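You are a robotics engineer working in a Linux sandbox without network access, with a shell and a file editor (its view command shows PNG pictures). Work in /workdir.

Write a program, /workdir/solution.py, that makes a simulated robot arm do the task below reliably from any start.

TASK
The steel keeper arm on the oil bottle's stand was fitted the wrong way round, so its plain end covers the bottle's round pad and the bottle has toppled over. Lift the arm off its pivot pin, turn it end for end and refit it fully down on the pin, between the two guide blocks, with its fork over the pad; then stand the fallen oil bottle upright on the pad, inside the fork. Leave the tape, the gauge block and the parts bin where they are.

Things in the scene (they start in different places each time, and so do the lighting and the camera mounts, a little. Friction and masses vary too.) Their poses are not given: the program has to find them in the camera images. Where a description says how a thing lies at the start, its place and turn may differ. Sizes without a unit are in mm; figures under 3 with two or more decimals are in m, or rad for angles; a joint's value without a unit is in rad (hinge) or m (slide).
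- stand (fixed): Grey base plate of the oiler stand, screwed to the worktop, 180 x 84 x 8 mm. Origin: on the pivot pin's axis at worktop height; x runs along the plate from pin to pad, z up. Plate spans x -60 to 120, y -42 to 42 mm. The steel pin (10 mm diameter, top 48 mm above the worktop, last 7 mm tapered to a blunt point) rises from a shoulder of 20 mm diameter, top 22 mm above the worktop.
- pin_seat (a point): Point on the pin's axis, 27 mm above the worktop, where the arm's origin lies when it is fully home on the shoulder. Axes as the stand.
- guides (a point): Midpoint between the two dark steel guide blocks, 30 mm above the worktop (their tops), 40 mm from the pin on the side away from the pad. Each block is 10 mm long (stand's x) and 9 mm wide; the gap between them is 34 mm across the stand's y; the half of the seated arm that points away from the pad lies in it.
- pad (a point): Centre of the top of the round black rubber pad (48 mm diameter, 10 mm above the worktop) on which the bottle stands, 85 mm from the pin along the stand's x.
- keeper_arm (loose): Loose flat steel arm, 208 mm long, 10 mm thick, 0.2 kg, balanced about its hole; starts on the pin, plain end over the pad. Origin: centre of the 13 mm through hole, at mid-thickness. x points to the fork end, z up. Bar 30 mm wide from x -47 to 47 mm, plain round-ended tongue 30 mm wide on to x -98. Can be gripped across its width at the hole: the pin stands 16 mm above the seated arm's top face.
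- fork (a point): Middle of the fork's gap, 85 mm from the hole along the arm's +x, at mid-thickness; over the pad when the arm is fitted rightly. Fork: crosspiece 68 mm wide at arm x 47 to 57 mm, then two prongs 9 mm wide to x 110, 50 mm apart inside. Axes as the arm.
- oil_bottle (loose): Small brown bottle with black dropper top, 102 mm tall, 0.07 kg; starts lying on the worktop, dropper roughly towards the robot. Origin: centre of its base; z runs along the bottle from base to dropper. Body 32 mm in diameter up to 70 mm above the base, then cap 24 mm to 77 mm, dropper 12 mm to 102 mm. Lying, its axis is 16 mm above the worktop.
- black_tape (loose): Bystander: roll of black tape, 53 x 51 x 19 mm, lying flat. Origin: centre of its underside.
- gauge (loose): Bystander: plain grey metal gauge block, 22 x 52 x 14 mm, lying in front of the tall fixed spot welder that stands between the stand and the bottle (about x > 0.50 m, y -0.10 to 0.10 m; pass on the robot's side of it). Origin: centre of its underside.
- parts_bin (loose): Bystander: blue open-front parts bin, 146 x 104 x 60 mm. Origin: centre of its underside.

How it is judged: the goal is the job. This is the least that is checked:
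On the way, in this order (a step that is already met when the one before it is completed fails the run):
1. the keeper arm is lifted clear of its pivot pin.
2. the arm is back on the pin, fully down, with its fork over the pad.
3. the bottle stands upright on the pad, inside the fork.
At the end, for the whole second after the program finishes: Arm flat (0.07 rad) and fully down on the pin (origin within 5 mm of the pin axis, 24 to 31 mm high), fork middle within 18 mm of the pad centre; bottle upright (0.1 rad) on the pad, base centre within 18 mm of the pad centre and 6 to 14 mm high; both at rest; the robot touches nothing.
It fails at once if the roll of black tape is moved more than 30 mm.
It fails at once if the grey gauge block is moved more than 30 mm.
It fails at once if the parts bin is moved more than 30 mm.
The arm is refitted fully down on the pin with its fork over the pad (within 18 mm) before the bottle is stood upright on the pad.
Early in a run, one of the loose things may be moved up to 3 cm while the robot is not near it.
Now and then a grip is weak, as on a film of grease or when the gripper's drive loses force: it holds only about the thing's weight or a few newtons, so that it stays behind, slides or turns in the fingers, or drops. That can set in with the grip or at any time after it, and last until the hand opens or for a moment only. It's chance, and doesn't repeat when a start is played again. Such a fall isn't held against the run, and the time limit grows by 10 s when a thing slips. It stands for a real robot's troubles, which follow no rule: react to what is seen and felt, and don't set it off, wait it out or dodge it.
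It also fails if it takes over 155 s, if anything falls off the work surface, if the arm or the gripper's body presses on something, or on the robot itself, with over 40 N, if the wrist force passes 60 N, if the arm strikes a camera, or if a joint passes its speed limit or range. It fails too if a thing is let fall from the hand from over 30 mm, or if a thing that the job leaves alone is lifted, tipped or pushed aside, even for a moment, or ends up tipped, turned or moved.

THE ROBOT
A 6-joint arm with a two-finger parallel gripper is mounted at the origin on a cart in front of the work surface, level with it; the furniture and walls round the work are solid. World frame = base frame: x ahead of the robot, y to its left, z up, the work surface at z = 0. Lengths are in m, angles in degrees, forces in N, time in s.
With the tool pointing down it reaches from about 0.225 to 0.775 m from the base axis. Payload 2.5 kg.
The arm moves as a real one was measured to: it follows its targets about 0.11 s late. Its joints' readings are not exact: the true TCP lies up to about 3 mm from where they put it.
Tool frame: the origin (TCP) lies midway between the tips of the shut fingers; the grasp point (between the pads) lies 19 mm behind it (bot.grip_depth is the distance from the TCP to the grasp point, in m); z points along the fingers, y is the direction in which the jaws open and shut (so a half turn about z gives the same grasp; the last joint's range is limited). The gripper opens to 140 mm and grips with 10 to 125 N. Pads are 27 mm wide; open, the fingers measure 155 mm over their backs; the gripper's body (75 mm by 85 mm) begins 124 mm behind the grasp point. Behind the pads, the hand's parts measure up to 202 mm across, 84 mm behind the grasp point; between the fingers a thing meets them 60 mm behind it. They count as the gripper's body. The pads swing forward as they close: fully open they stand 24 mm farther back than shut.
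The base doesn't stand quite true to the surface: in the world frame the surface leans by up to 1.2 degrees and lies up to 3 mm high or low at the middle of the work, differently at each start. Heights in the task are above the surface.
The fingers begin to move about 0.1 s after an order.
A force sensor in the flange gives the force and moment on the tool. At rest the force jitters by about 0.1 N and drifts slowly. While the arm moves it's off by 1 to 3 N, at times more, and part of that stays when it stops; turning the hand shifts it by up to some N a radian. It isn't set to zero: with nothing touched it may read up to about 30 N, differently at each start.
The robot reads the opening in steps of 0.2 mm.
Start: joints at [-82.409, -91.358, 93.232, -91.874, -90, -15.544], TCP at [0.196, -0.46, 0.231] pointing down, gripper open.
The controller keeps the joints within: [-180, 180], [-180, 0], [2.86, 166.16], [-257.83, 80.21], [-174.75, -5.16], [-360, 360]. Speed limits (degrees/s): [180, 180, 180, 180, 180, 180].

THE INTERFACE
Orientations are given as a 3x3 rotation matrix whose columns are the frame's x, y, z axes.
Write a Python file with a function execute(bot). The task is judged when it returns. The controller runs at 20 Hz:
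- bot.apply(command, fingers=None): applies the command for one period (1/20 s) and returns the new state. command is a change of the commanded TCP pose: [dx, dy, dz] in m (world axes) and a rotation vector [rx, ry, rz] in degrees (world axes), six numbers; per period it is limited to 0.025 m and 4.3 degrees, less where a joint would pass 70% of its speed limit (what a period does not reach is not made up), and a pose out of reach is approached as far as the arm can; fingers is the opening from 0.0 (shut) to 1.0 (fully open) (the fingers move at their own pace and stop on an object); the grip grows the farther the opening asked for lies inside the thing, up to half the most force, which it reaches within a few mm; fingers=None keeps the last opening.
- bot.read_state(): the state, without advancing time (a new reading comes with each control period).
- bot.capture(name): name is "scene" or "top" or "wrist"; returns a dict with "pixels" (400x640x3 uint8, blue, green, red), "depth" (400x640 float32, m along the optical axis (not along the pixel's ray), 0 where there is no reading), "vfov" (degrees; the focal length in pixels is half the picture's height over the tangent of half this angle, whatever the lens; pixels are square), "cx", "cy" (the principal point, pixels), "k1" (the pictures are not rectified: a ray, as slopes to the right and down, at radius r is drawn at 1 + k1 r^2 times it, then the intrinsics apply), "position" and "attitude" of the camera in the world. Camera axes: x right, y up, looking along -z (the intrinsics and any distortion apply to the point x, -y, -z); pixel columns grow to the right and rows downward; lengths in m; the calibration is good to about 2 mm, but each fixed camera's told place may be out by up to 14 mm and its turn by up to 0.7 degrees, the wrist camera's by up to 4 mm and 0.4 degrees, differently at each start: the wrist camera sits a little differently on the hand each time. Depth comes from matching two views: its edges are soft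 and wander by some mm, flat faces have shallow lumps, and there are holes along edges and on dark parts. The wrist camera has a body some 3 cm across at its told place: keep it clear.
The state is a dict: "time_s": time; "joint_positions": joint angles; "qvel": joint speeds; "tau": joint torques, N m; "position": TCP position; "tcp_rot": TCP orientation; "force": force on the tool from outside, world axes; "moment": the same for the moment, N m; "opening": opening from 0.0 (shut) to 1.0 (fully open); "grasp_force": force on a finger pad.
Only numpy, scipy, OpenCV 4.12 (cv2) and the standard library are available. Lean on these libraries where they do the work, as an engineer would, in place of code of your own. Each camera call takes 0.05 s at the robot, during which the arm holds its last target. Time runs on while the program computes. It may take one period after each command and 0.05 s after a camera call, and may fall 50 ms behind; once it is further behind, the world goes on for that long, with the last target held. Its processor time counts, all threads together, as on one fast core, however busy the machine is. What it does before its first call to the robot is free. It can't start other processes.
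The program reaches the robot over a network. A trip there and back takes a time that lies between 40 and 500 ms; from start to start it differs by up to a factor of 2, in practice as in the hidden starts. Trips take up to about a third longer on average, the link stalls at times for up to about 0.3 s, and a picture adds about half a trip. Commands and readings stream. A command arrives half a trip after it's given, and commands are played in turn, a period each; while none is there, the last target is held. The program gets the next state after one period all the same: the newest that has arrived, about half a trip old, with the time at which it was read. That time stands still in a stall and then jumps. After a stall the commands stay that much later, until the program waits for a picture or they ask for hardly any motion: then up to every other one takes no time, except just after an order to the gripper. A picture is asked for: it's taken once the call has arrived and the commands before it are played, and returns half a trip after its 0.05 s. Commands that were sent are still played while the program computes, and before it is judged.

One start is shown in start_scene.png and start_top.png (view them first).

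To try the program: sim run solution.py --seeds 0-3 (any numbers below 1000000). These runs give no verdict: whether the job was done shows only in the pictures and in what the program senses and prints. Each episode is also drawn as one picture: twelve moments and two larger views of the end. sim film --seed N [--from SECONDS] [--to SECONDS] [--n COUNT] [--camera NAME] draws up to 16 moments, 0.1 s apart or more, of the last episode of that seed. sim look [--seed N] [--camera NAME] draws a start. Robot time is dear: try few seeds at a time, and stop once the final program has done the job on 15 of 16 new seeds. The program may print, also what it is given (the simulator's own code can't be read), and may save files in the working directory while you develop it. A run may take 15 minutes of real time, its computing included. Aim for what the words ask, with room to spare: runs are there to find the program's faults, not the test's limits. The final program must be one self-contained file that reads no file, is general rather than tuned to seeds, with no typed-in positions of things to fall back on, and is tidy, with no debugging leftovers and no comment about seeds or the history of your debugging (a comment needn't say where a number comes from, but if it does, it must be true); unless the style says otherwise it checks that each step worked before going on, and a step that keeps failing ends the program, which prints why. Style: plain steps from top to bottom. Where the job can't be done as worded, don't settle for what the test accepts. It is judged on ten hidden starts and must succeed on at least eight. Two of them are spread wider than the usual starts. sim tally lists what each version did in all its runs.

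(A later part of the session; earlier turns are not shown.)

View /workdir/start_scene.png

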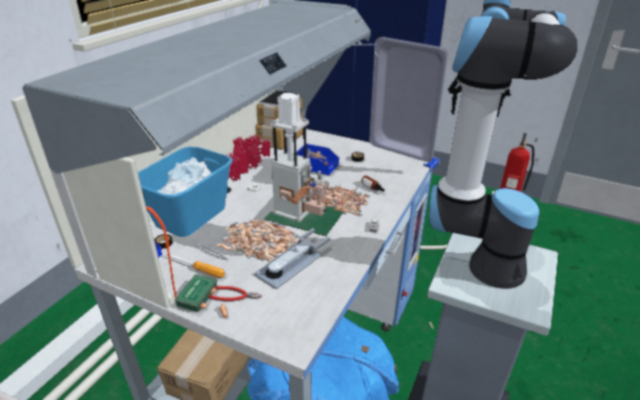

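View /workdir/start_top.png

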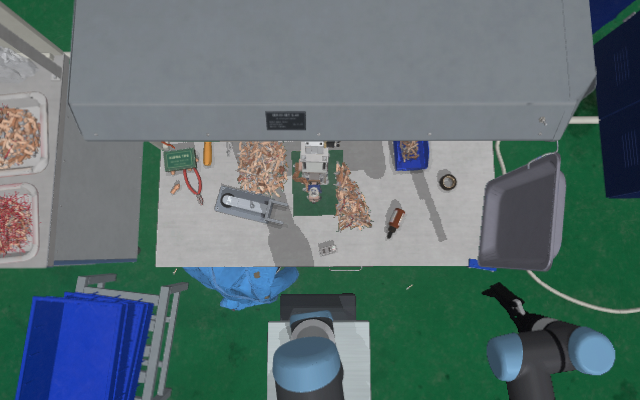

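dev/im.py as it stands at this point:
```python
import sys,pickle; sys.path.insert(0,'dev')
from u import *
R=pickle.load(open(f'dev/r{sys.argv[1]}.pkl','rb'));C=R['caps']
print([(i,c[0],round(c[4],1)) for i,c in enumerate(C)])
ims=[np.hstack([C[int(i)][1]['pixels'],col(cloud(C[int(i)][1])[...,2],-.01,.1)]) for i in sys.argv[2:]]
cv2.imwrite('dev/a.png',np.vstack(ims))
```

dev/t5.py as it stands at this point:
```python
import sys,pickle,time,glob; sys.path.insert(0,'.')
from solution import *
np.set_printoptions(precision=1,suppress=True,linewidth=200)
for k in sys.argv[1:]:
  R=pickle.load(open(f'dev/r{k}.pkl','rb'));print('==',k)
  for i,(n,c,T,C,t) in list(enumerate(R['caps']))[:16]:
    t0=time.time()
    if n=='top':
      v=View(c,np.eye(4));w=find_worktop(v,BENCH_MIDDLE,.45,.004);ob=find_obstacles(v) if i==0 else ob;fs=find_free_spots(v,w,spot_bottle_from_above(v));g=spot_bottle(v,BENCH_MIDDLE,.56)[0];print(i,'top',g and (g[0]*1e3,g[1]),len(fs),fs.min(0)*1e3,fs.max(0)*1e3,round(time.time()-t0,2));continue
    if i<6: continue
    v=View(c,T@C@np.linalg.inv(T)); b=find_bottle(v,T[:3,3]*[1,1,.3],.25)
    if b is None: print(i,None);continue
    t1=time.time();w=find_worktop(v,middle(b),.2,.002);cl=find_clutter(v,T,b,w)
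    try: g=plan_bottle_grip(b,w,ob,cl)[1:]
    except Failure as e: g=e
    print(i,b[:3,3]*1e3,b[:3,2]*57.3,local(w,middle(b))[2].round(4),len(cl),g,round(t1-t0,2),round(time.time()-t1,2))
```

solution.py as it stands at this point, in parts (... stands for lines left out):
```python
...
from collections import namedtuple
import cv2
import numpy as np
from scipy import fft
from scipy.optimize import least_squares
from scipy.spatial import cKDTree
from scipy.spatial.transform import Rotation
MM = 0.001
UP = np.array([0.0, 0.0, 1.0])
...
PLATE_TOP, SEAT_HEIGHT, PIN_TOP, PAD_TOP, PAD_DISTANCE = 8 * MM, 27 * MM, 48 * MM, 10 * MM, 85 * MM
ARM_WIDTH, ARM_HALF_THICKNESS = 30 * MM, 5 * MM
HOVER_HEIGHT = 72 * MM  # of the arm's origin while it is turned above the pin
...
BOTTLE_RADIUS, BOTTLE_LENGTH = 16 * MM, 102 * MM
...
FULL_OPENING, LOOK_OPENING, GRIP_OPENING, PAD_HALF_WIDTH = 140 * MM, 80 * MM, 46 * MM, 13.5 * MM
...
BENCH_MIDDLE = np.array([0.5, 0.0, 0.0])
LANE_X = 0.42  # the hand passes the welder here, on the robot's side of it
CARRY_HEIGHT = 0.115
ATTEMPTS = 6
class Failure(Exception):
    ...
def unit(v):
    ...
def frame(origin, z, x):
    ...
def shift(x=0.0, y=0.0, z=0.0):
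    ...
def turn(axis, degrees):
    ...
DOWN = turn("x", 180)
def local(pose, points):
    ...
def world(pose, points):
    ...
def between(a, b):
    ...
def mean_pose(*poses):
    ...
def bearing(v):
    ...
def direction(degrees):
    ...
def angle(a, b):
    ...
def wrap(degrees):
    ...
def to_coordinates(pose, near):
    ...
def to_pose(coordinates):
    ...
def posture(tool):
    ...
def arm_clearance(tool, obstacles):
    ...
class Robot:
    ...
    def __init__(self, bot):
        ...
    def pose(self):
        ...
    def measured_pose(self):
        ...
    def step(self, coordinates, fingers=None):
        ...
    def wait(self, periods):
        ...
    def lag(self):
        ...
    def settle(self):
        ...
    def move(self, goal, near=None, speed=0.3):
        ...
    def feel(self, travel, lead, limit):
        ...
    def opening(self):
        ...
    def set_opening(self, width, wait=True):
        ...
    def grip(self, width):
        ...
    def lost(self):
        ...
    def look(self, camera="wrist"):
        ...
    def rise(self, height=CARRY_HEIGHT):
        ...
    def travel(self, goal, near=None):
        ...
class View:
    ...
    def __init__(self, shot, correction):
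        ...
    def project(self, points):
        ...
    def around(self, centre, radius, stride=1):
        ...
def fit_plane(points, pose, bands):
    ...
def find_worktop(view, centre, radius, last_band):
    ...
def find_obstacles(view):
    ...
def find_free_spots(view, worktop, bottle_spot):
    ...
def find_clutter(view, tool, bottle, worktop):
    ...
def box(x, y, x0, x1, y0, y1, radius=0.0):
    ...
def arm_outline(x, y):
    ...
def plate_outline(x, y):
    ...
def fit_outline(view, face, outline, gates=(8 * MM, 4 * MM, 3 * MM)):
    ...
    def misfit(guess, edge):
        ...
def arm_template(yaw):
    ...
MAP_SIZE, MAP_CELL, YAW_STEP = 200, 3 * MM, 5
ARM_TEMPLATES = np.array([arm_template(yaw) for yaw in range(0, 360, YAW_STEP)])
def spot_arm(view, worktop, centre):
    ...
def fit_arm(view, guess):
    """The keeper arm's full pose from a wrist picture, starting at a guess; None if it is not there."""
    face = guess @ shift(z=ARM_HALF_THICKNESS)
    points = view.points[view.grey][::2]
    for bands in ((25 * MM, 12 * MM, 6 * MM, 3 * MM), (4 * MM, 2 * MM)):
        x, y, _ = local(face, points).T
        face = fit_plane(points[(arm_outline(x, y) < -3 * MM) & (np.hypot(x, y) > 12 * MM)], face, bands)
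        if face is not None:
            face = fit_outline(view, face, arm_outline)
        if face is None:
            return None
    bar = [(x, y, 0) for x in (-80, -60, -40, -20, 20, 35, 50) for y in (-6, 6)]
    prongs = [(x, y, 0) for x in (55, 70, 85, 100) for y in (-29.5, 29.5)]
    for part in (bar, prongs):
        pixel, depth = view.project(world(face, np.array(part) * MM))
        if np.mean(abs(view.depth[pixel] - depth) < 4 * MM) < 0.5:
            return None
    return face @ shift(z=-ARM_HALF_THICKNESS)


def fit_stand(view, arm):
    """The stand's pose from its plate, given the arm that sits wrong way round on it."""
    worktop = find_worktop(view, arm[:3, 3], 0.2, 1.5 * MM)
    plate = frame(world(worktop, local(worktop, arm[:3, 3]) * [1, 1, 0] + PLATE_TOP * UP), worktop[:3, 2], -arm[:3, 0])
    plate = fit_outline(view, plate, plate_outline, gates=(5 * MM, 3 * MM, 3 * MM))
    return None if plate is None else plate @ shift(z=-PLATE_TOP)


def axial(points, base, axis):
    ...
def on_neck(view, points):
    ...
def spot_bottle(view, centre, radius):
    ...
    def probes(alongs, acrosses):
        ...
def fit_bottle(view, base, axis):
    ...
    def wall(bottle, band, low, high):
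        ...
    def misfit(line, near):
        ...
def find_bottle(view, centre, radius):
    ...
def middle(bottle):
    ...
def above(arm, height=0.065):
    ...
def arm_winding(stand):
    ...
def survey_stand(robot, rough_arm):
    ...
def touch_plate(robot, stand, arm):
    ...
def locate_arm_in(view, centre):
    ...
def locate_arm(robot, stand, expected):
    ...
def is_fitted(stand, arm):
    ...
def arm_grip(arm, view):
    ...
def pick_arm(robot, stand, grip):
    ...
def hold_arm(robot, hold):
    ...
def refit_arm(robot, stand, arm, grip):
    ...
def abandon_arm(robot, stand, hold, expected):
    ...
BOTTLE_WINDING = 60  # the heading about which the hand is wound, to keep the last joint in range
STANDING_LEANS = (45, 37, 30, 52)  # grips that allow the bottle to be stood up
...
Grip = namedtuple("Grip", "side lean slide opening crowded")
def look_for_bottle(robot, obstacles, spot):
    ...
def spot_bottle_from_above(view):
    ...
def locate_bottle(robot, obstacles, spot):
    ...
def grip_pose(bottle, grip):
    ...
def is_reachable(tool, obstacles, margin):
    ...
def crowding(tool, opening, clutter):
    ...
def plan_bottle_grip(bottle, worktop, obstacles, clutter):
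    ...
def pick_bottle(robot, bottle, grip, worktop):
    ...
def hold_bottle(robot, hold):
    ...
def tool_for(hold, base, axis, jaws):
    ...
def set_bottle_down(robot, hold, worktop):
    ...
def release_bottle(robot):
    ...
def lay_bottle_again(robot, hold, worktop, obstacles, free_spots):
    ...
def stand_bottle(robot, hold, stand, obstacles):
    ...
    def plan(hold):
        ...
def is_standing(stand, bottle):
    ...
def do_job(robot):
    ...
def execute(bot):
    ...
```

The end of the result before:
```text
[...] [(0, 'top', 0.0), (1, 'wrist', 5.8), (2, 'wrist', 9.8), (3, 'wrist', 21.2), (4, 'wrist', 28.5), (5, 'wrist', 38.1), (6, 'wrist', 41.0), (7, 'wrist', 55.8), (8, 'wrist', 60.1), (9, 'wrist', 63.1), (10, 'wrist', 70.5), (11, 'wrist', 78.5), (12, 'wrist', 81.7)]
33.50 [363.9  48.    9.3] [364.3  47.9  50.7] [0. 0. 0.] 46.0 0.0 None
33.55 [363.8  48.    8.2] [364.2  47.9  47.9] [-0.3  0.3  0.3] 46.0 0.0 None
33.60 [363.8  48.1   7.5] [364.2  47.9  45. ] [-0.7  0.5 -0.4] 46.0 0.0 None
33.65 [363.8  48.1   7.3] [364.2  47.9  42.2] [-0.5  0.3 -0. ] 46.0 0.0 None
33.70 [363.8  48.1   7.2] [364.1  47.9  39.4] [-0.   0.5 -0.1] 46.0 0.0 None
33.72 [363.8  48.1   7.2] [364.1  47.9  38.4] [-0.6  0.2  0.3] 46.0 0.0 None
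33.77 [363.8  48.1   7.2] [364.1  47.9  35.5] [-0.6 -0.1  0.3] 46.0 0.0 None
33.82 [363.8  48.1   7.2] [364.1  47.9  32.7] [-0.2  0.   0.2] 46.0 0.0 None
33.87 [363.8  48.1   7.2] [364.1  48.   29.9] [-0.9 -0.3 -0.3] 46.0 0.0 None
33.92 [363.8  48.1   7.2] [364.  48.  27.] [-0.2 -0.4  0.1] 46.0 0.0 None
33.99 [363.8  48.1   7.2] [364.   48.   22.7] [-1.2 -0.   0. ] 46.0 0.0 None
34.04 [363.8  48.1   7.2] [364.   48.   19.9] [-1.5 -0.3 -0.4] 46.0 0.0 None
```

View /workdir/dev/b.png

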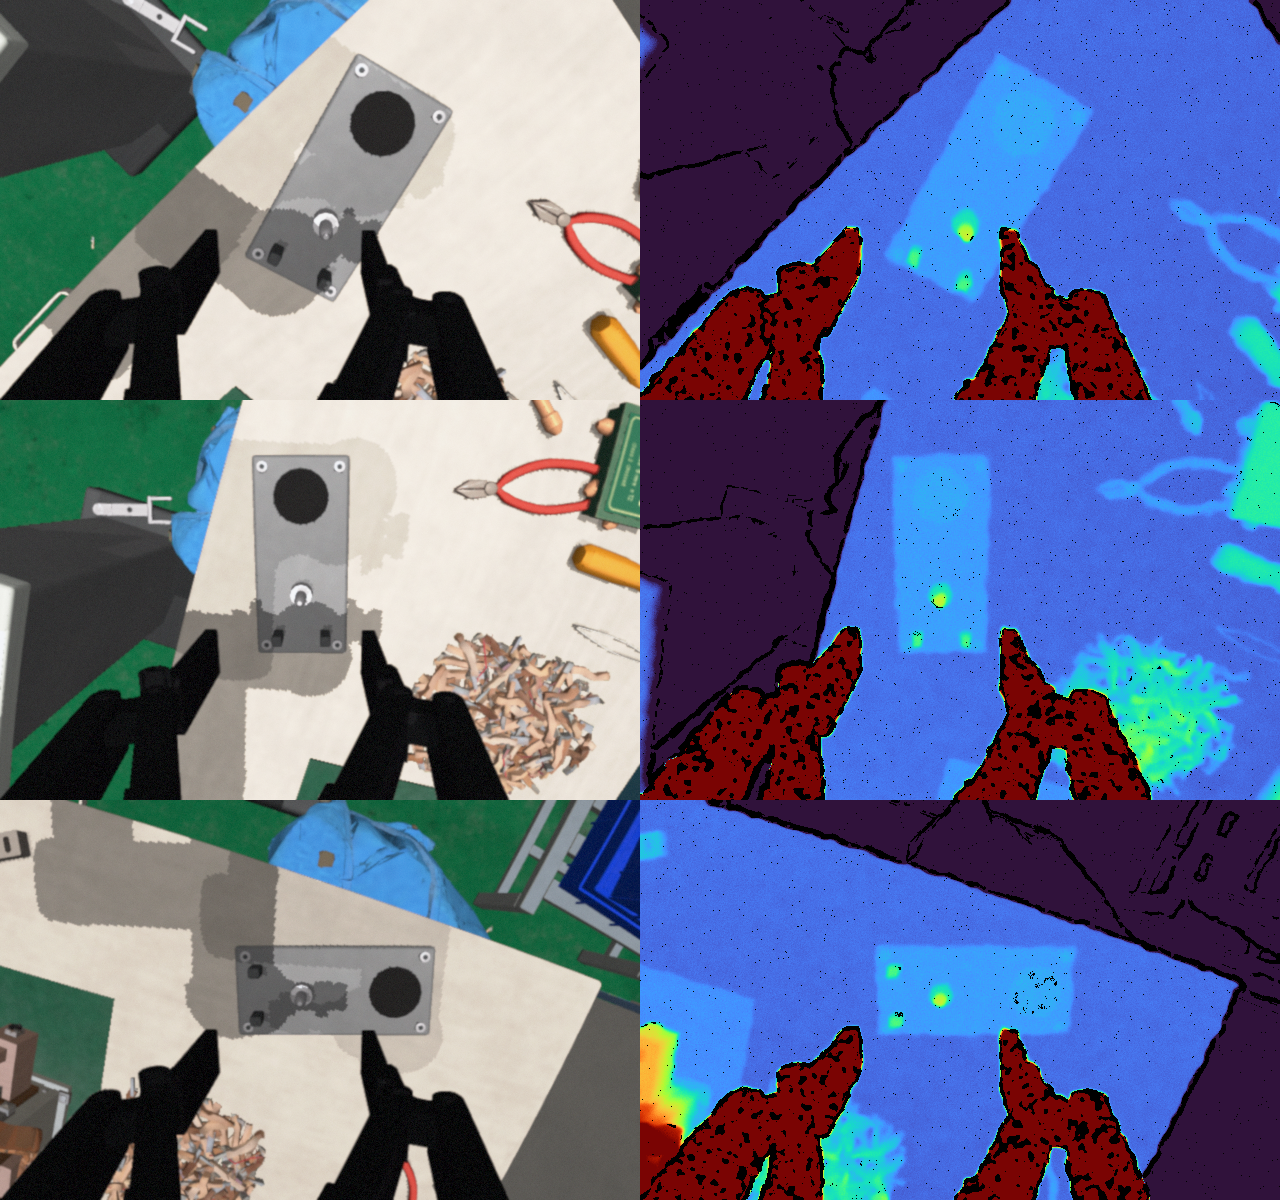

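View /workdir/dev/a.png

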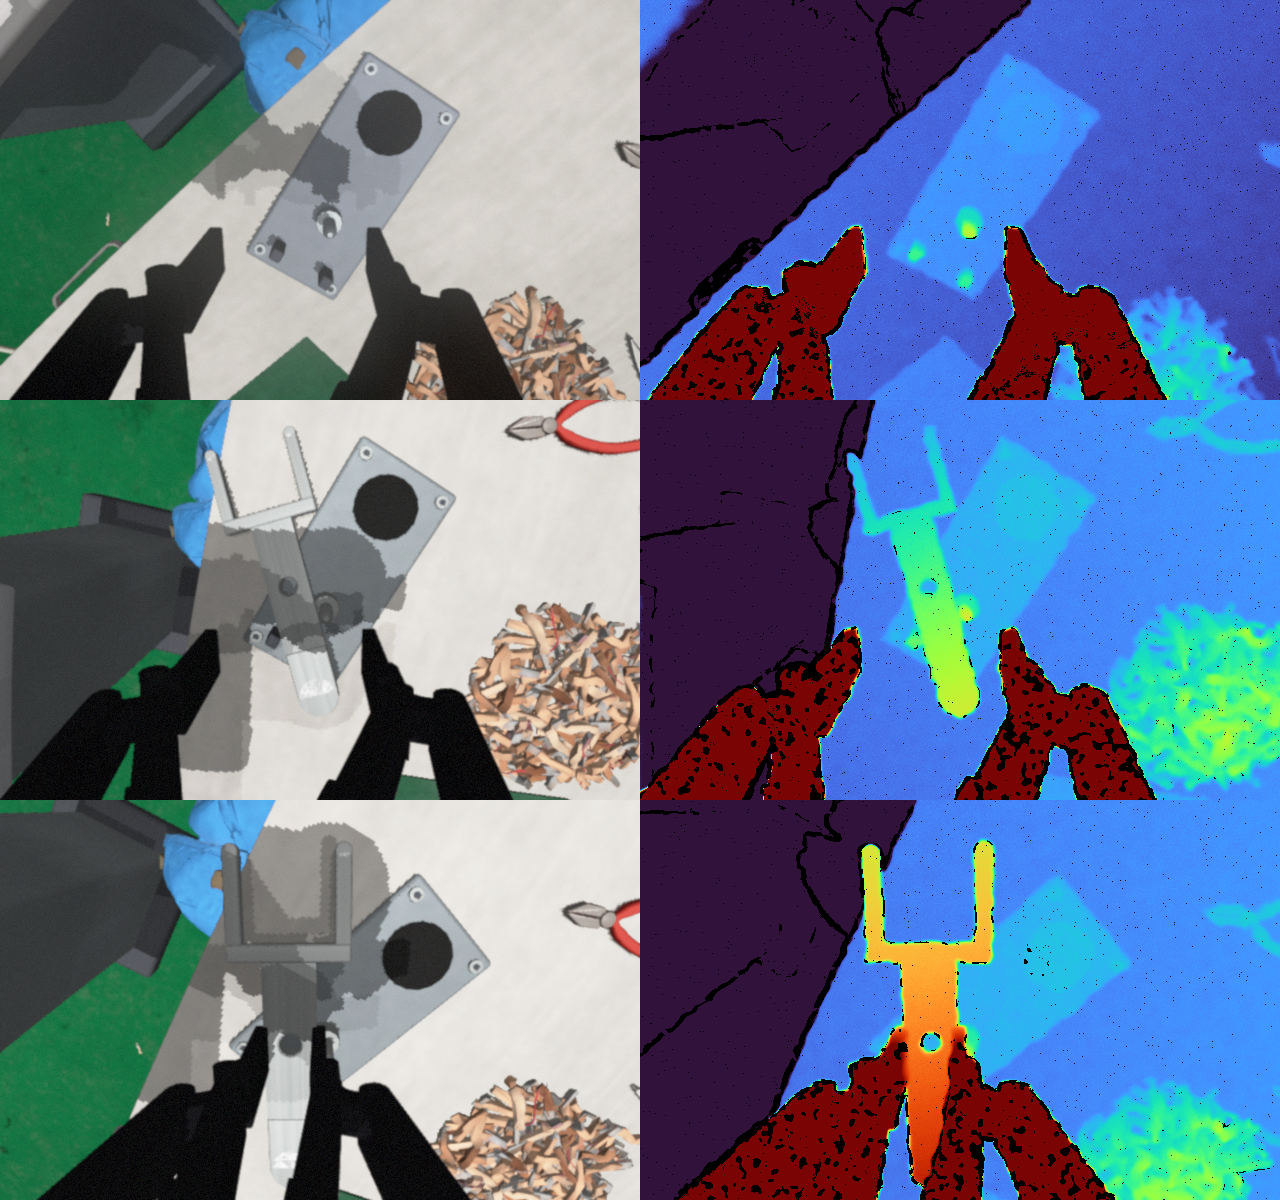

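```bash
cd /workdir; python3 - <<'E'
s=open('solution.py').read()
def cut(a,b,new):
    global s
    i=s.index(a);j=s.index(b,i); s=s[:i]+new+s[j:]
cut("    bar = [(x, y, 0)","\n\ndef fit_stand",'''
    def share_level_with_face(xs, ys):
        pixel, depth = view.project(world(face, np.array([(x, y, 0) for x in xs for y in ys]) * MM))
        return np.mean(abs(view.depth[pixel] - depth) < 4 * MM)

    bar = share_level_with_face((-80, -60, -40, -20, 20, 35, 50), (-6, 6))
    prongs = share_level_with_face((55, 70, 85, 100), (-29.5, 29.5))
    fork_gap = share_level_with_face((70, 85, 100), (-14, 0, 14))
    beside_bar = share_level_with_face((-80, -60, -20, 0, 20), (-25, 25))
    if min(bar, prongs) < 0.5 or max(fork_gap, beside_bar) > 0.45:
        return None
    return face @ shift(z=-ARM_HALF_THICKNESS)
''')
open('solution.py','w').write(s)
E
cat > dev/t8.py <<'E'
import sys,pickle,time,glob; sys.path.insert(0,'.')
from solution import *
np.set_printoptions(precision=1,suppress=True,linewidth=200)
for k,ids in((7,(1,2,4)),(8,(4,5,6,7)),(9,(4,7)),(6,(4,7,11,12)),(5,(4,))):
  R=pickle.load(open(f'dev/r{k}.pkl','rb'))
  for i in ids:
    n,c,T,C,t=R['caps'][i];v=View(c,T@C@np.linalg.inv(T));a=locate_arm_in(v,R['caps'][1][2][:3,3]*[1,1,.3]);print(k,i,a is not None and (a[:3,3]*1e3,bearing(a[:3,0])))
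E
python3 dev/t8.py
cat solution.py dev/wrap.py dev/inj.py > dev/run.py; echo "COND={'a':lambda r:_G['h0']-r.at[5]>150,'b':lambda r:r.at[1]>.19 and np.hypot(*r.at[3:5])>12}" >> dev/run.py; sim run dev/run.py --seeds 8-9
```

```text
7 1 (array([415.4, 166.4,  29.5]), np.float64(-70.64976132931821))
7 2 (array([413.1, 163.2,  29.6]), np.float64(-70.56844317048298))
7 4 (array([363.6,  46.3,  -1.8]), np.float64(63.3387743396332))
8 4 False
8 5 False
8 6 False
8 7 False
9 4 (array([392.9, 229.3,  28.6]), np.float64(119.55568110098031))
9 7 (array([422.3, 219. ,  31.9]), np.float64(73.28964450205436))
6 4 (array([492. , 171.3,  29.4]), np.float64(161.86487248490215))
6 7 (array([492. , 171. ,  29.4]), np.float64(76.33934338004482))
6 11 (array([490.8, 169.7,  30.4]), np.float64(76.45910421824587))
6 12 (array([490.5, 169.3,  28.8]), np.float64(76.2090064747039))
5 4 (array([445.3, 181.3,  32.6]), np.float64(163.36663721371903))
seed 8: ran (95.8 s, 0.79 s of it while the program computed)
  peaks (forces smoothed over 0.04 s; joint_speed as a share of its limit): {'wrist_N': 31.26, 'joint_speed': 0.69}
  printed:
    The keeper arm is not held as it should be; it will be taken up again.
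    The keeper arm is home, with its fork over the pad.
    The bottle is not held as it should be; it will be taken up again.
    Stopped: the bottle lies out of safe reach.
    rec 10
    0.8 spot_bottle_from_above [ 0.5  -0.25  0.02] 
    10.8 survey_stand <[420.56 246.74   4.24] x108.5 z[ 0.34  0.16 57.3 ]> <[420.53 247.36  31.19] x-72.1 z[ 0.34  0.23 57.3 ]> <[ 0.39  1.31 -0.02] x-0.0 z[ 0.08 -0.14 57.3 ]>
    19.0 feel [-2.91 -1.51  6.77] went 9.2 of 13.0
    19.0 touch_plate <[-0.02 -0.01 -3.18] x0.0 z[ 0.   0.  57.3]> 
    20.4 grip True 27.1 62.2
    22.6 hold_arm <[  0.26   0.3  -12.91] x-0.1 z[  0.04  -0.01 -57.3 ]> 
    25.1 INJECT a [  0.42   0.25   0.06  -0.13   0.36 134.59]
    26.8 hold_arm None 
    26.8 refit_arm <[420.71 246.8   28.06] x108.5 z[ 0.34  0.16 57.3 ]> 
    30.1 locate_arm <[420.1  246.71  29.5 ] x122.7 z[-7.11  5.37 56.6 ]>  
    30.1 is_fitted False <[ 0.1   0.62 28.43] x14.2 z[ 7.31  5.41 56.57]>
    30.1 arm_grip <[421.71 245.49  16.63] x122.7 z[  7.11  -5.37 -56.6 ]> 
    36.1 feel None went 8.0 of 8.0
    37.2 grip True 26.9 62.0
    39.5 hold_arm <[  0.06   0.31 -12.06] x-0.1 z[  0.02  -1.12 -57.29]> 
    41.3 hold_arm <[ -0.03   0.24 -12.04] x-0.2 z[  0.02  -1.14 -57.29]> 
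    52.2 feel None went 28.0 of 28.0
    52.2 refit_arm <[420.71 246.8   28.06] x108.5 z[ 0.34  0.16 57.3 ]> 
    55.7 locate_arm <[420.1  246.34  28.01] x108.2 z[ 0.27  0.18 57.3 ]>  
    55.7 is_fitted True <[-0.25  0.72 26.94] x-0.3 z[ 0.04  0.06 57.3 ]>
    60.3 locate_bottle <[ 548.54 -250.61   17.35] x-111.1 z[-51.06  25.99   1.04]>  
    60.3 plan_bottle_grip [0.01 0.   1.  ] 45 0.0 0.046 False 
    66.9 feel None went 4.0 of 4.0
    68.0 grip True 28.1 63.6
    69.8 hold_bottle <[28.85 -1.24 25.82] x8.9 z[-40.     1.76 -40.99]> 
    69.8 pick_bottle <[28.85 -1.24 25.82] x8.9 z[-40.     1.76 -40.99]> 
    75.5 INJECT b [  0.41   0.24   0.12   5.38 -13.63 199.04]
    76.5 hold_bottle None 
    76.5 stand_bottle None 
    87.2 spot_bottle_from_above [0.59 0.06 0.07] 
    91.9 locate_bottle <[598.11  74.71  75.13] x111.5 z[ -0.79 -33.18  46.71]>  
    91.9 is_standing False <[-304.5  -113.39   64.66] x3.2 z[-31.25  11.58  46.61]>
seed 9: ran (119.47 s, 1.27 s of it while the program computed)
  peaks (forces smoothed over 0.04 s; joint_speed as a share of its limit): {'wrist_N': 37.43, 'joint_speed': 0.55}
  printed:
    The keeper arm is not held as it should be; it will be taken up again.
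    The keeper arm is home, with its fork over the pad.
    The bottle is not held as it should be; it will be taken up again.
    The bottle did not come up in the hand.
    The bottle did not come up in the hand.
    Stopped: the bottle lies out of safe reach.
    rec 11
    0.9 spot_bottle_from_above [ 0.39 -0.36  0.01] 
    11.4 survey_stand <[413.63 164.59   2.42] x107.8 z[ 0.72  0.5  57.29]> <[414.25 164.91  29.57] x-70.6 z[ 0.6   0.5  57.29]> <[-0.87 -1.61  0.01] x0.0 z[-0.22 -0.01 57.3 ]>
    19.1 feel [-2.28  0.4   7.62] went 7.7 of 13.0
    19.1 touch_plate <[-0.02 -0.02 -1.73] x0.0 z[ 0.   0.  57.3]> 
    20.7 grip True 27.1 61.7
    22.9 hold_arm <[ 0.1   0.25 -8.44] x0.0 z[  0.01  -0.15 -57.3 ]> 
    25.5 INJECT a [  0.41   0.17   0.06  -0.52   0.82 137.51]
    27.4 hold_arm None 
    27.4 refit_arm <[413.95 164.81  27.69] x107.8 z[ 0.72  0.5  57.29]> 
    30.9 locate_arm <[414.04 165.86  29.32] x127.2 z[-8.21  4.48 56.53]>  
    30.9 is_fitted False <[ 0.96 -0.38 28.64] x19.3 z[ 6.53  7.27 56.46]>
    30.9 arm_grip <[415.6  165.01  18.56] x127.2 z[  8.21  -4.48 -56.53]> 
    37.8 feel None went 8.0 of 8.0
    39.0 grip True 26.7 61.7
    41.2 hold_arm <[  0.12  -0.18 -10.11] x0.1 z[  0.04   0.19 -57.3 ]> 
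    43.5 hold_arm <[ -0.07  -0.13 -10.11] x0.0 z[  0.04   0.27 -57.3 ]> 
    55.1 feel None went 28.0 of 28.0
    55.1 refit_arm <[413.95 164.81  27.69] x107.8 z[ 0.72  0.5  57.29]> 
    59.0 locate_arm <[413.44 164.61  27.87] x107.6 z[ 0.58  0.52 57.29]>  
    59.0 is_fitted True <[-0.04  0.55 27.17] x-0.2 z[ 0.06  0.13 57.3 ]>
    64.0 locate_bottle <[ 427.4  -377.95   20.96] x-105.1 z[-52.05  23.95   0.58]>  
    64.0 plan_bottle_grip [0.02 0.01 1.  ] 45 0.0 0.046 False 
    70.8 feel None went 4.0 of 4.0
    72.0 grip True 28.1 63.3
    73.9 hold_bottle <[29.19  1.42 25.82] x7.5 z[-40.22  -1.86 -40.77]> 
    73.9 pick_bottle <[29.19  1.42 25.82] x7.5 z[-40.22  -1.86 -40.77]> 
    79.3 INJECT b [  0.41   0.22   0.12  -2.59 -14.44 173.37]
    81.5 hold_bottle None 
    81.5 stand_bottle None 
    93.2 spot_bottle_from_above [ 0.65 -0.06  0.  ] 
    98.0 locate_bottle <[ 542.56 -122.4    38.09] x80.2 z[-51.2   25.55  -3.  ]>  
    98.0 is_standing False <[-397.85  -34.26   26.51] x-24.0 z[40.02 40.86 -3.42]>
    98.0 plan_bottle_grip [0.01 0.01 1.  ] 15 0.015 0.039 True 
    102.5 pick_bottle None 
    108.7 locate_bottle <[ 587.6  -125.69   25.14] x145.0 z[22.14 52.48 -6.22]>  
    108.7 is_standing False <[-414.72  -76.31   14.09] x38.7 z[ 43.2  -37.24  -5.48]>
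    108.7 plan_bottle_grip [-0.   -0.01  1.  ] -35 0.015 0.039 True 
    113.9 pick_bottle None 
    117.4 is_standing False <[-254.84 -125.53  111.6 ] x61.0 z[-53.78  18.09   7.96]>
seed 8 drawn, picture: /workdir/pics/film_18_8.png
seed 9 drawn, picture: /workdir/pics/film_18_9.png
2 run
```

```bash
cd /workdir; python3 dev/im.py 10 11 12 14 15; cp dev/a.png dev/b.png;  python3 dev/im.py 11 11 12 14 15
```

View /workdir/dev/b.png

View /workdir/dev/a.png

```text
[(0, 'top', 0.0), (1, 'wrist', 6.1), (2, 'wrist', 10.1), (3, 'wrist', 21.8), (4, 'wrist', 25.9), (5, 'wrist', 29.2), (6, 'wrist', 38.5), (7, 'wrist', 40.5), (8, 'wrist', 54.9), (9, 'wrist', 59.5), (10, 'wrist', 62.2), (11, 'wrist', 69.0), (12, 'wrist', 78.6), (13, 'wrist', 82.7), (14, 'wrist', 84.2), (15, 'top', 86.4), (16, 'wrist', 91.0)]
[(0, 'top', 0.0), (1, 'wrist', 6.2), (2, 'wrist', 10.4), (3, 'wrist', 22.1), (4, 'wrist', 26.4), (5, 'wrist', 29.9), (6, 'wrist', 40.4), (7, 'wrist', 42.5), (8, 'wrist', 58.0), (9, 'wrist', 63.1), (10, 'wrist', 65.5), (11, 'wrist', 73.0), (12, 'wrist', 80.5), (13, 'wrist', 83.6), (14, 'wrist', 87.5), (15, 'wrist', 89.7), (16, 'top', 92.3), (17, 'wrist', 97.0), (18, 'wrist', 101.6), (19, 'wrist', 104.7), (20, 'wrist', 107.8), (21, 'wrist', 112.9), (22, 'wrist', 116.3)]
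```

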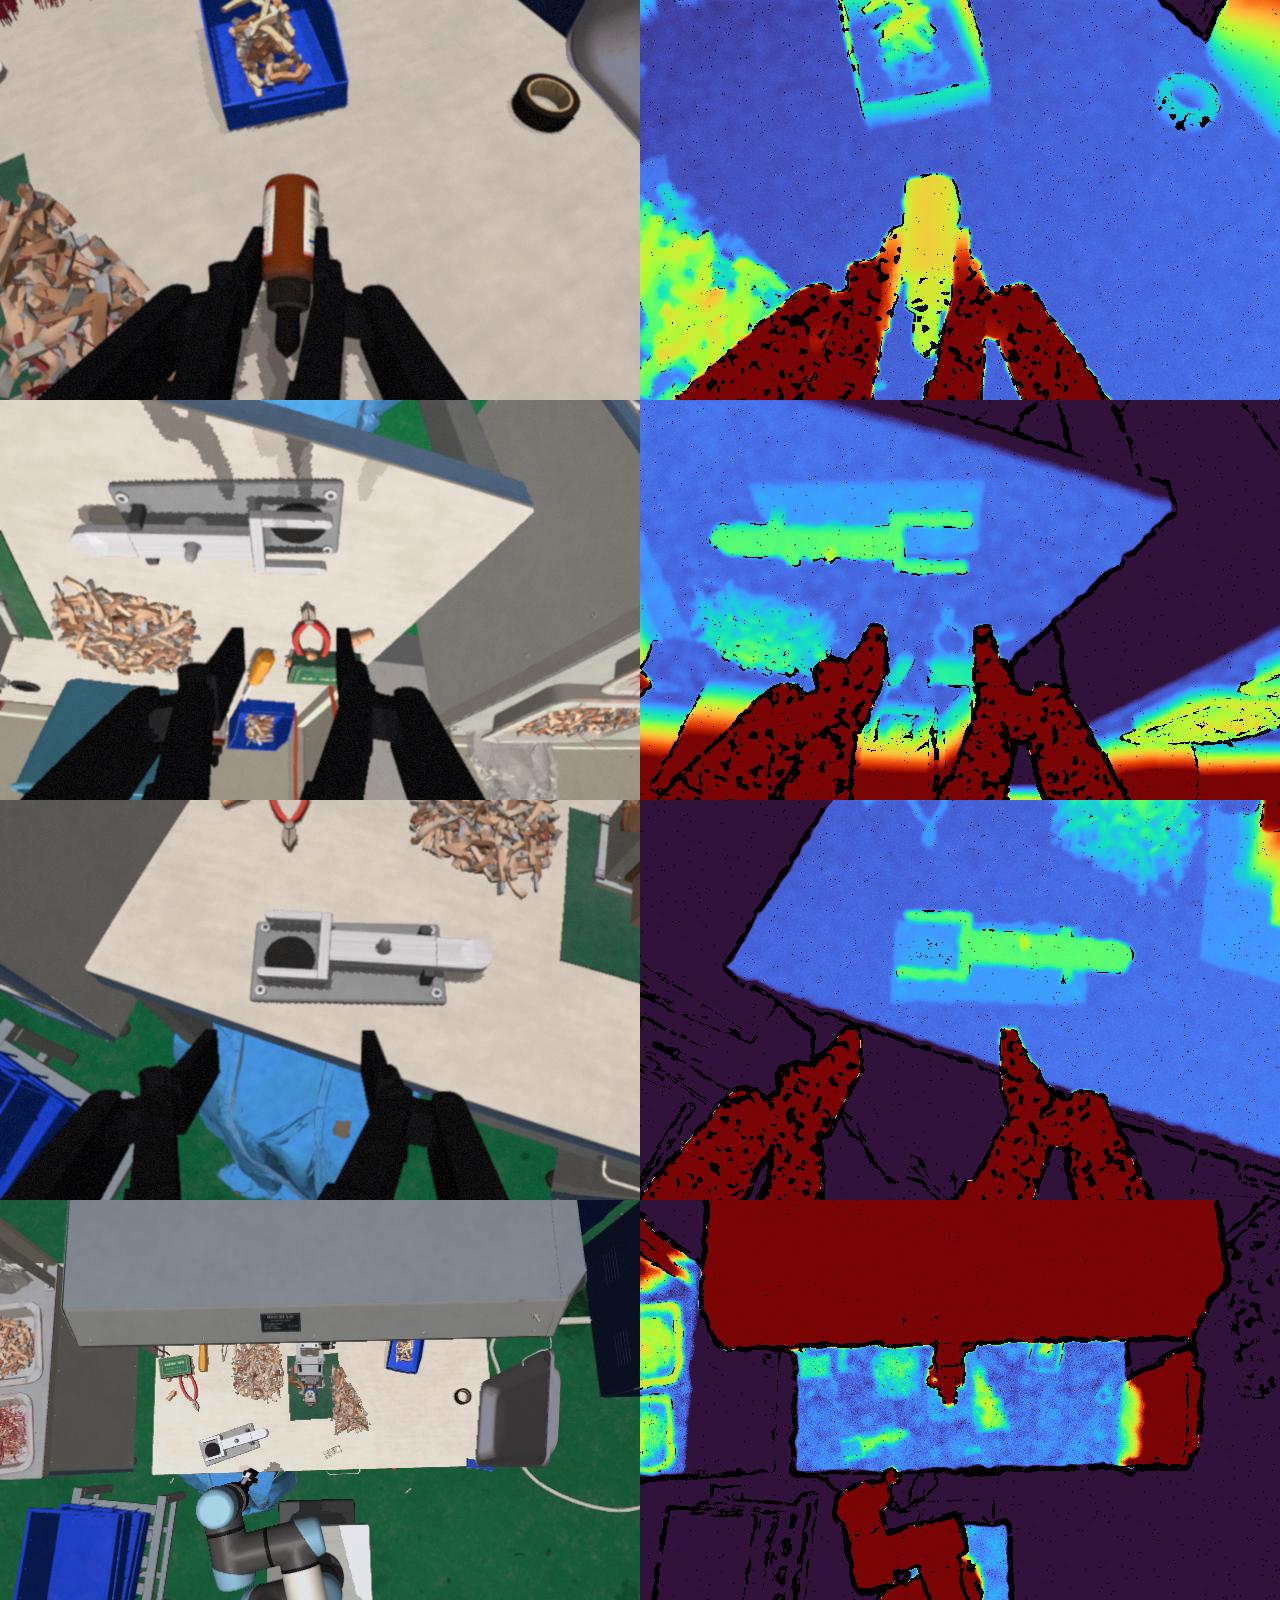

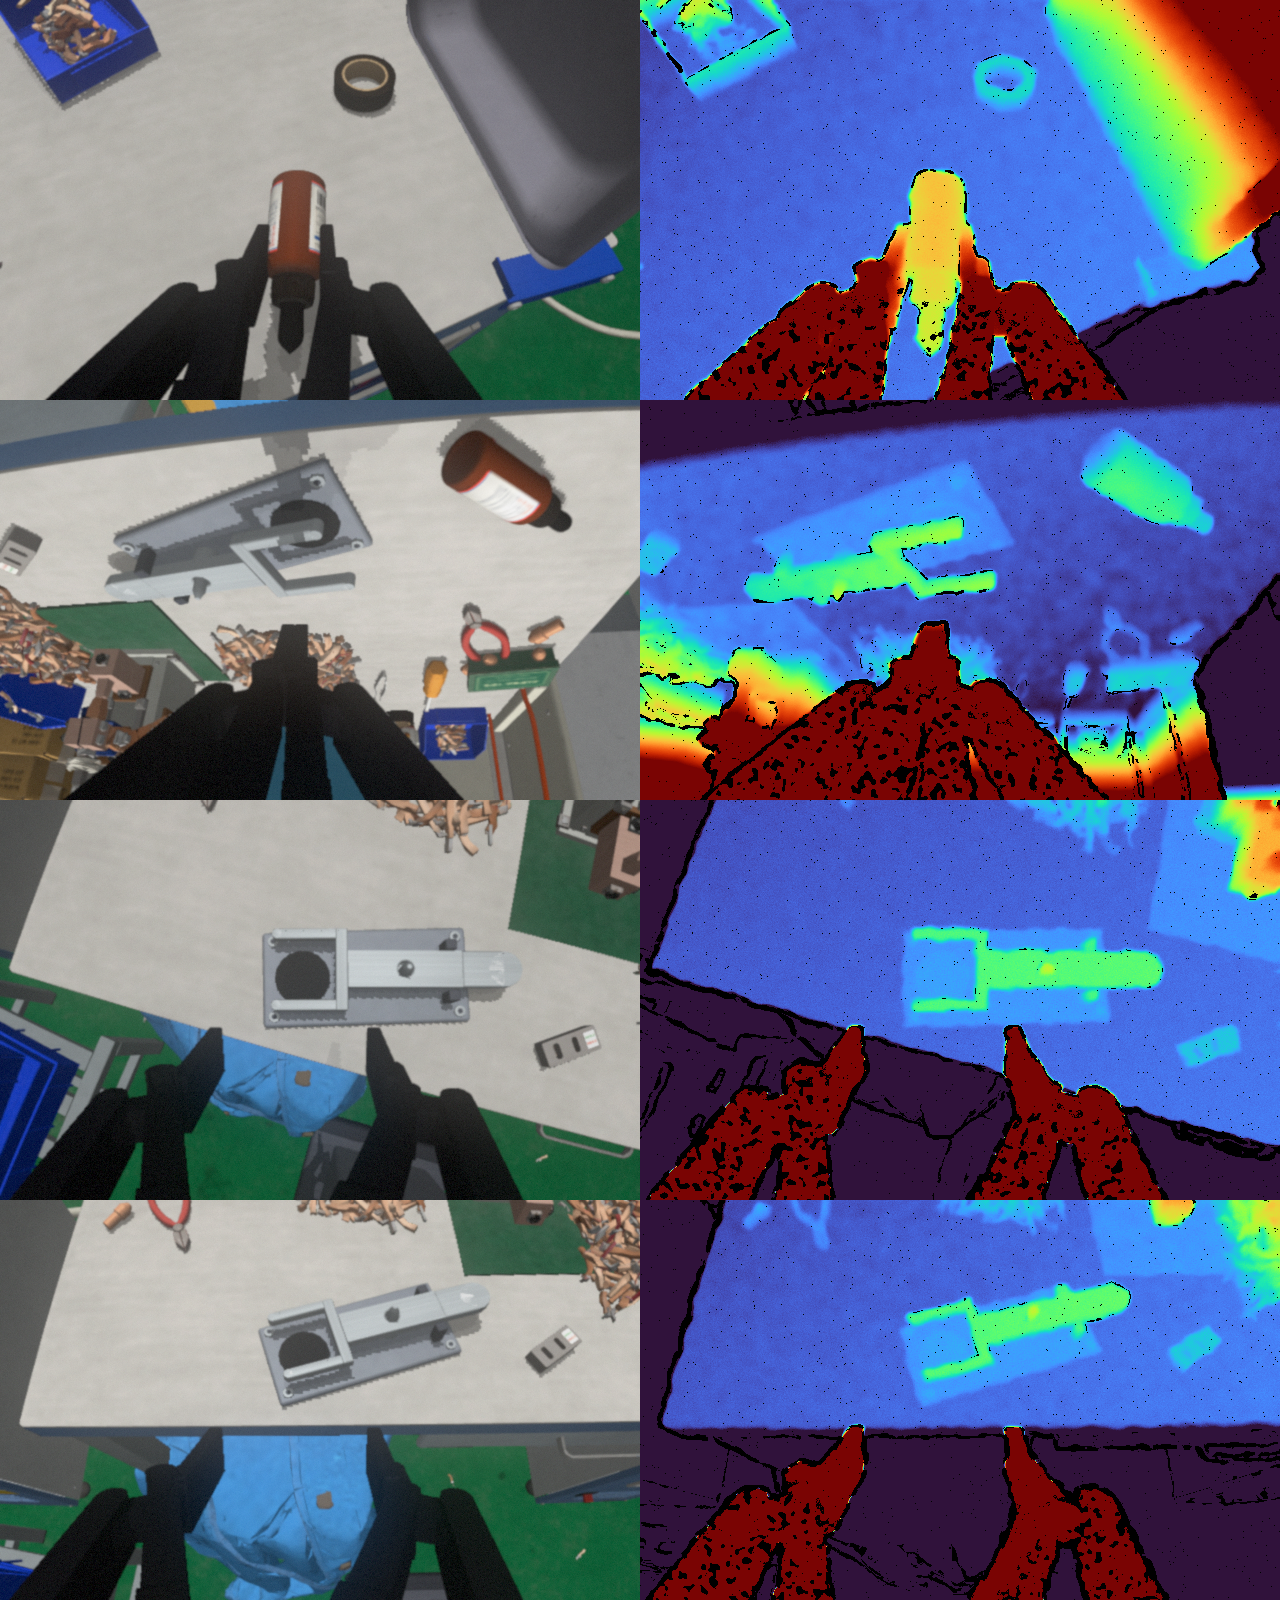

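```bash
cd /workdir; cat > dev/t9.py <<'E'
import sys,pickle,time,glob; sys.path.insert(0,'.')
from solution import *
np.set_printoptions(precision=0,suppress=True,linewidth=200)
for k in range(1,12):
  R=pickle.load(open(f'dev/r{k}.pkl','rb'))
  for i,(n,c,T,C,t) in enumerate(R['caps']):
    if n!='wrist' or i<2: continue
    v=View(c,T@C@np.linalg.inv(T)); o=[]
    for g in spot_bottle(v,T[:3,3]*[1,1,.3],.25):
      f=fit_bottle(v,*g)
      if f is None: continue
      b=f[1];a=np.radians([-40,-20,0,20,40])
      P=world(b,np.array([(.016*np.cos(q),.016*np.sin(q),s) for q in a for s in np.arange(6,56,6)*MM]))
      px,d=v.project(P);e=v.depth[px]-d
      o.append((f[0],round(float(np.mean(abs(e)<.0025)),2),round(float(np.mean(e>.004)),2),round(float(v.brown[px].mean()),2),(b[:3,3]*1e3).round().tolist()))
    if o: print(k,i,max(o),[x[1] for x in o])
E
OMP_NUM_THREADS=1 python3 dev/t9.py
```

```text
1 6 (np.int64(1664), 0.96, 0.0, 0.69, [501.0, -256.0, 13.0]) [0.96, 0.96, 0.98, 0.98]
1 7 (np.int64(2053), 1.0, 0.0, 0.69, [501.0, -257.0, 12.0]) [1.0, 1.0, 1.0]
1 8 (np.int64(3303), 1.0, 0.0, 0.67, [501.0, -257.0, 36.0]) [1.0, 1.0, 1.0, 1.0]
1 9 (np.int64(3234), 1.0, 0.0, 0.64, [430.0, 337.0, 58.0]) [1.0, 1.0, 1.0, 1.0]
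1 10 (np.int64(1739), 0.82, 0.0, 0.53, [431.0, 338.0, 10.0]) [0.82, 0.29, 0.8]
2 3 (np.int64(651), 0.44, 0.22, 0.07, [576.0, 153.0, 8.0]) [0.49, 0.44]
2 7 (np.int64(1590), 1.0, 0.0, 0.69, [632.0, -262.0, 14.0]) [1.0, 1.0, 1.0]
2 8 (np.int64(2017), 1.0, 0.0, 0.67, [632.0, -263.0, 13.0]) [1.0, 1.0, 0.98]
2 9 (np.int64(3181), 1.0, 0.0, 0.64, [632.0, -262.0, 37.0]) [1.0, 1.0, 1.0, 1.0]
2 10 (np.int64(3237), 1.0, 0.0, 0.67, [508.0, 295.0, 64.0]) [1.0, 1.0, 1.0, 1.0]
2 11 (np.int64(1836), 0.87, 0.0, 0.58, [509.0, 295.0, 16.0]) [0.87, 0.87, 0.24, 0.87]
3 3 (np.int64(479), 0.24, 0.11, 0.07, [667.0, 155.0, 14.0]) [0.27, 0.24]
3 4 (np.int64(401), 0.4, 0.44, 0.38, [610.0, 68.0, 109.0]) [0.16, 0.22, 0.4, 0.22]
3 5 (np.int64(764), 0.6, 0.24, 0.27, [612.0, 73.0, 81.0]) [0.49, 0.6, 0.53]
3 6 (np.int64(1695), 1.0, 0.0, 0.69, [540.0, -291.0, 21.0]) [1.0, 1.0, 1.0]
3 7 (np.int64(1948), 1.0, 0.0, 0.67, [540.0, -293.0, 20.0]) [1.0, 1.0, 1.0]
3 8 (np.int64(744), 0.44, 0.09, 0.47, [545.0, -292.0, 19.0]) [0.44]
3 9 (np.int64(1726), 0.98, 0.0, 0.67, [540.0, -293.0, 20.0]) [0.98, 0.98, 0.98, 0.49]
3 10 (np.int64(1996), 1.0, 0.0, 0.67, [540.0, -293.0, 20.0]) [1.0, 1.0, 1.0, 0.98]
3 11 (np.int64(3045), 1.0, 0.0, 0.64, [541.0, -292.0, 45.0]) [1.0, 1.0, 1.0, 1.0]
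3 12 (np.int64(3104), 1.0, 0.0, 0.67, [553.0, 292.0, 63.0]) [1.0, 1.0, 1.0, 1.0]
3 13 (np.int64(1757), 0.84, 0.0, 0.56, [553.0, 293.0, 14.0]) [0.84, 0.84, 0.33]
4 4 (np.int64(430), 0.31, 0.27, 0.02, [667.0, 163.0, 18.0]) [0.31, 0.31]
4 5 (np.int64(201), 0.13, 0.11, 0.09, [679.0, 193.0, 14.0]) [0.13]
4 6 (np.int64(1497), 1.0, 0.0, 0.67, [666.0, -330.0, 15.0]) [1.0, 1.0, 1.0]
4 8 (np.int64(1543), 1.0, 0.0, 0.69, [667.0, -329.0, 16.0]) [1.0, 1.0, 1.0]
4 9 (np.int64(2092), 1.0, 0.0, 0.64, [667.0, -330.0, 15.0]) [1.0, 0.96, 0.96]
4 10 (np.int64(1545), 0.6, 0.0, 0.6, [668.0, -330.0, 14.0]) [0.6, 0.6, 0.62]
4 11 (np.int64(1798), 1.0, 0.0, 0.64, [667.0, -331.0, 15.0]) [1.0, 1.0, 1.0]
4 12 (np.int64(2144), 1.0, 0.0, 0.67, [667.0, -331.0, 15.0]) [1.0, 0.98, 1.0, 0.98]
4 13 (np.int64(3249), 1.0, 0.0, 0.64, [668.0, -331.0, 39.0]) [1.0, 1.0, 1.0, 1.0]
4 14 (np.int64(3188), 1.0, 0.0, 0.67, [437.0, 225.0, 62.0]) [1.0, 1.0, 1.0, 1.0]
4 15 (np.int64(1789), 0.78, 0.0, 0.51, [435.0, 226.0, 14.0]) [0.78, 0.38]
5 2 (np.int64(179), 0.07, 0.93, 0.04, [560.0, 83.0, 105.0]) [0.07]
5 5 (np.int64(126), 0.16, 0.24, 0.0, [541.0, 186.0, 19.0]) [0.16]
5 8 (np.int64(1539), 1.0, 0.0, 0.58, [577.0, -305.0, 18.0]) [1.0, 1.0, 1.0]
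5 9 (np.int64(2594), 1.0, 0.0, 0.69, [579.0, -306.0, 18.0]) [1.0, 1.0]
5 10 (np.int64(4168), 1.0, 0.0, 0.69, [579.0, -305.0, 42.0]) [1.0, 1.0, 1.0]
5 11 (np.int64(2664), 1.0, 0.0, 0.69, [574.0, -280.0, 18.0]) [1.0, 1.0, 1.0]
5 12 (np.int64(2097), 0.96, 0.0, 0.64, [573.0, -281.0, 18.0]) [0.98, 0.96, 0.98, 1.0]
5 13 (np.int64(3354), 1.0, 0.0, 0.64, [574.0, -281.0, 42.0]) [1.0, 1.0, 1.0]
5 14 (np.int64(251), 0.4, 0.0, 0.36, [607.0, 106.0, 100.0]) [0.27, 0.4]
5 15 (np.int64(1505), 0.93, 0.0, 0.22, [389.0, -40.0, 23.0]) [0.93]
5 16 (np.int64(2052), 1.0, 0.0, 0.22, [388.0, -41.0, 21.0]) [1.0, 1.0]
5 17 (np.int64(3406), 1.0, 0.0, 0.22, [388.0, -41.0, 46.0]) [1.0, 1.0, 1.0, 1.0]
5 18 (np.int64(3446), 0.98, 0.0, 0.24, [457.0, 265.0, 66.0]) [0.98, 1.0, 0.98, 0.98]
5 19 (np.int64(1883), 0.82, 0.0, 0.13, [455.0, 264.0, 17.0]) [0.84, 0.84, 0.82, 0.33]
6 2 (np.int64(1393), 0.47, 0.31, 0.56, [601.0, 66.0, 95.0]) [0.31, 0.47, 0.4]
6 3 (np.int64(1349), 0.38, 0.42, 0.64, [609.0, 80.0, 88.0]) [0.38]
6 7 (np.int64(770), 0.53, 0.2, 0.22, [610.0, 69.0, 81.0]) [0.53, 0.51, 0.44]
6 8 (np.int64(1499), 0.98, 0.0, 0.69, [557.0, -297.0, 11.0]) [0.98, 0.98, 0.98, 0.27]
6 9 (np.int64(1961), 1.0, 0.0, 0.64, [556.0, -296.0, 10.0]) [1.0, 1.0, 1.0]
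6 10 (np.int64(3167), 1.0, 0.0, 0.64, [558.0, -296.0, 35.0]) [1.0, 1.0, 1.0, 1.0]
6 11 (np.int64(280), 0.27, 0.62, 0.38, [592.0, 77.0, 60.0]) [0.27, 0.27]
6 12 (np.int64(1545), 1.0, 0.0, 0.62, [404.0, -54.0, 17.0]) [1.0, 1.0]
6 13 (np.int64(2504), 0.98, 0.0, 0.53, [404.0, -55.0, 15.0]) [0.98, 1.0]
6 14 (np.int64(4278), 1.0, 0.0, 0.53, [404.0, -54.0, 38.0]) [0.98, 0.98, 1.0, 1.0]
6 15 (np.int64(2554), 0.93, 0.0, 0.53, [454.0, -280.0, 11.0]) [0.96, 0.96, 0.93]
6 16 (np.int64(1881), 0.98, 0.0, 0.47, [453.0, -281.0, 10.0]) [0.93, 0.98, 0.98, 0.96]
6 17 (np.int64(3020), 1.0, 0.0, 0.49, [454.0, -281.0, 30.0]) [1.0, 1.0, 1.0, 1.0]
6 18 (np.int64(3091), 1.0, 0.0, 0.49, [511.0, 254.0, 65.0]) [0.98, 1.0, 1.0, 1.0]
6 19 (np.int64(1755), 0.84, 0.0, 0.44, [511.0, 253.0, 15.0]) [0.84, 0.84, 0.33, 0.4]
8 6 (np.int64(432), 0.33, 0.64, 0.89, [586.0, 21.0, 112.0]) [0.33, 0.36, 0.33, 0.36]
9 2 (np.int64(270), 0.27, 0.09, 0.02, [667.0, 191.0, 22.0]) [0.27]
9 3 (np.int64(450), 0.36, 0.27, 0.04, [644.0, 222.0, 10.0]) [0.36]
9 5 (np.int64(294), 0.27, 0.27, 0.07, [586.0, 232.0, 10.0]) [0.29, 0.27]
9 6 (np.int64(119), 0.18, 0.04, 0.38, [644.0, 42.0, 55.0]) [0.13, 0.18]
9 8 (np.int64(1533), 1.0, 0.0, 0.69, [598.0, -258.0, 16.0]) [1.0, 1.0]
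9 9 (np.int64(2051), 0.98, 0.0, 0.67, [598.0, -257.0, 15.0]) [0.98, 0.98, 1.0, 0.42]
9 10 (np.int64(3323), 1.0, 0.0, 0.67, [598.0, -257.0, 39.0]) [1.0, 1.0, 1.0]
9 11 (np.int64(2577), 1.0, 0.0, 0.64, [445.0, 302.0, 19.0]) [1.0, 1.0, 0.98, 0.98]
9 12 (np.int64(1520), 0.93, 0.0, 0.64, [449.0, 297.0, 18.0]) [0.98, 0.93, 0.96]
10 2 (np.int64(331), 0.47, 0.38, 0.0, [582.0, 383.0, -6.0]) [0.47]
10 5 (np.int64(138), 0.29, 0.13, 0.07, [538.0, 91.0, -16.0]) [0.29]
10 6 (np.int64(496), 0.4, 0.24, 0.04, [615.0, 257.0, 3.0]) [0.36, 0.4]
10 9 (np.int64(1619), 1.0, 0.0, 0.6, [549.0, -251.0, 17.0]) [1.0, 1.0, 0.98]
10 10 (np.int64(2054), 1.0, 0.0, 0.67, [549.0, -251.0, 17.0]) [1.0, 1.0, 1.0]
10 11 (np.int64(3292), 0.93, 0.0, 0.64, [550.0, -250.0, 40.0]) [0.96, 0.96, 0.96, 0.93]
10 16 (np.int64(538), 0.27, 0.56, 0.44, [598.0, 75.0, 75.0]) [0.27, 0.16]
11 9 (np.int64(1660), 1.0, 0.0, 0.58, [427.0, -378.0, 21.0]) [1.0, 1.0, 1.0, 1.0]
11 10 (np.int64(1956), 1.0, 0.0, 0.64, [428.0, -377.0, 20.0]) [1.0, 1.0, 1.0, 0.49]
11 11 (np.int64(3049), 1.0, 0.0, 0.64, [427.0, -378.0, 44.0]) [1.0, 1.0, 1.0, 1.0]
11 12 (np.int64(3313), 1.0, 0.0, 0.47, [332.0, 340.0, 18.0]) [0.8, 1.0, 1.0]
11 17 (np.int64(387), 0.31, 0.44, 0.02, [543.0, -122.0, 38.0]) [0.31]
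11 18 (np.int64(399), 0.36, 0.16, 0.0, [541.0, -124.0, 41.0]) [0.36, 0.22, 0.24]
11 20 (np.int64(93), 0.13, 0.29, 0.16, [588.0, -126.0, 25.0]) [0.13]
11 22 (np.int64(126), 0.11, 0.2, 0.16, [587.0, 42.0, 121.0]) [0.04, 0.11]
```

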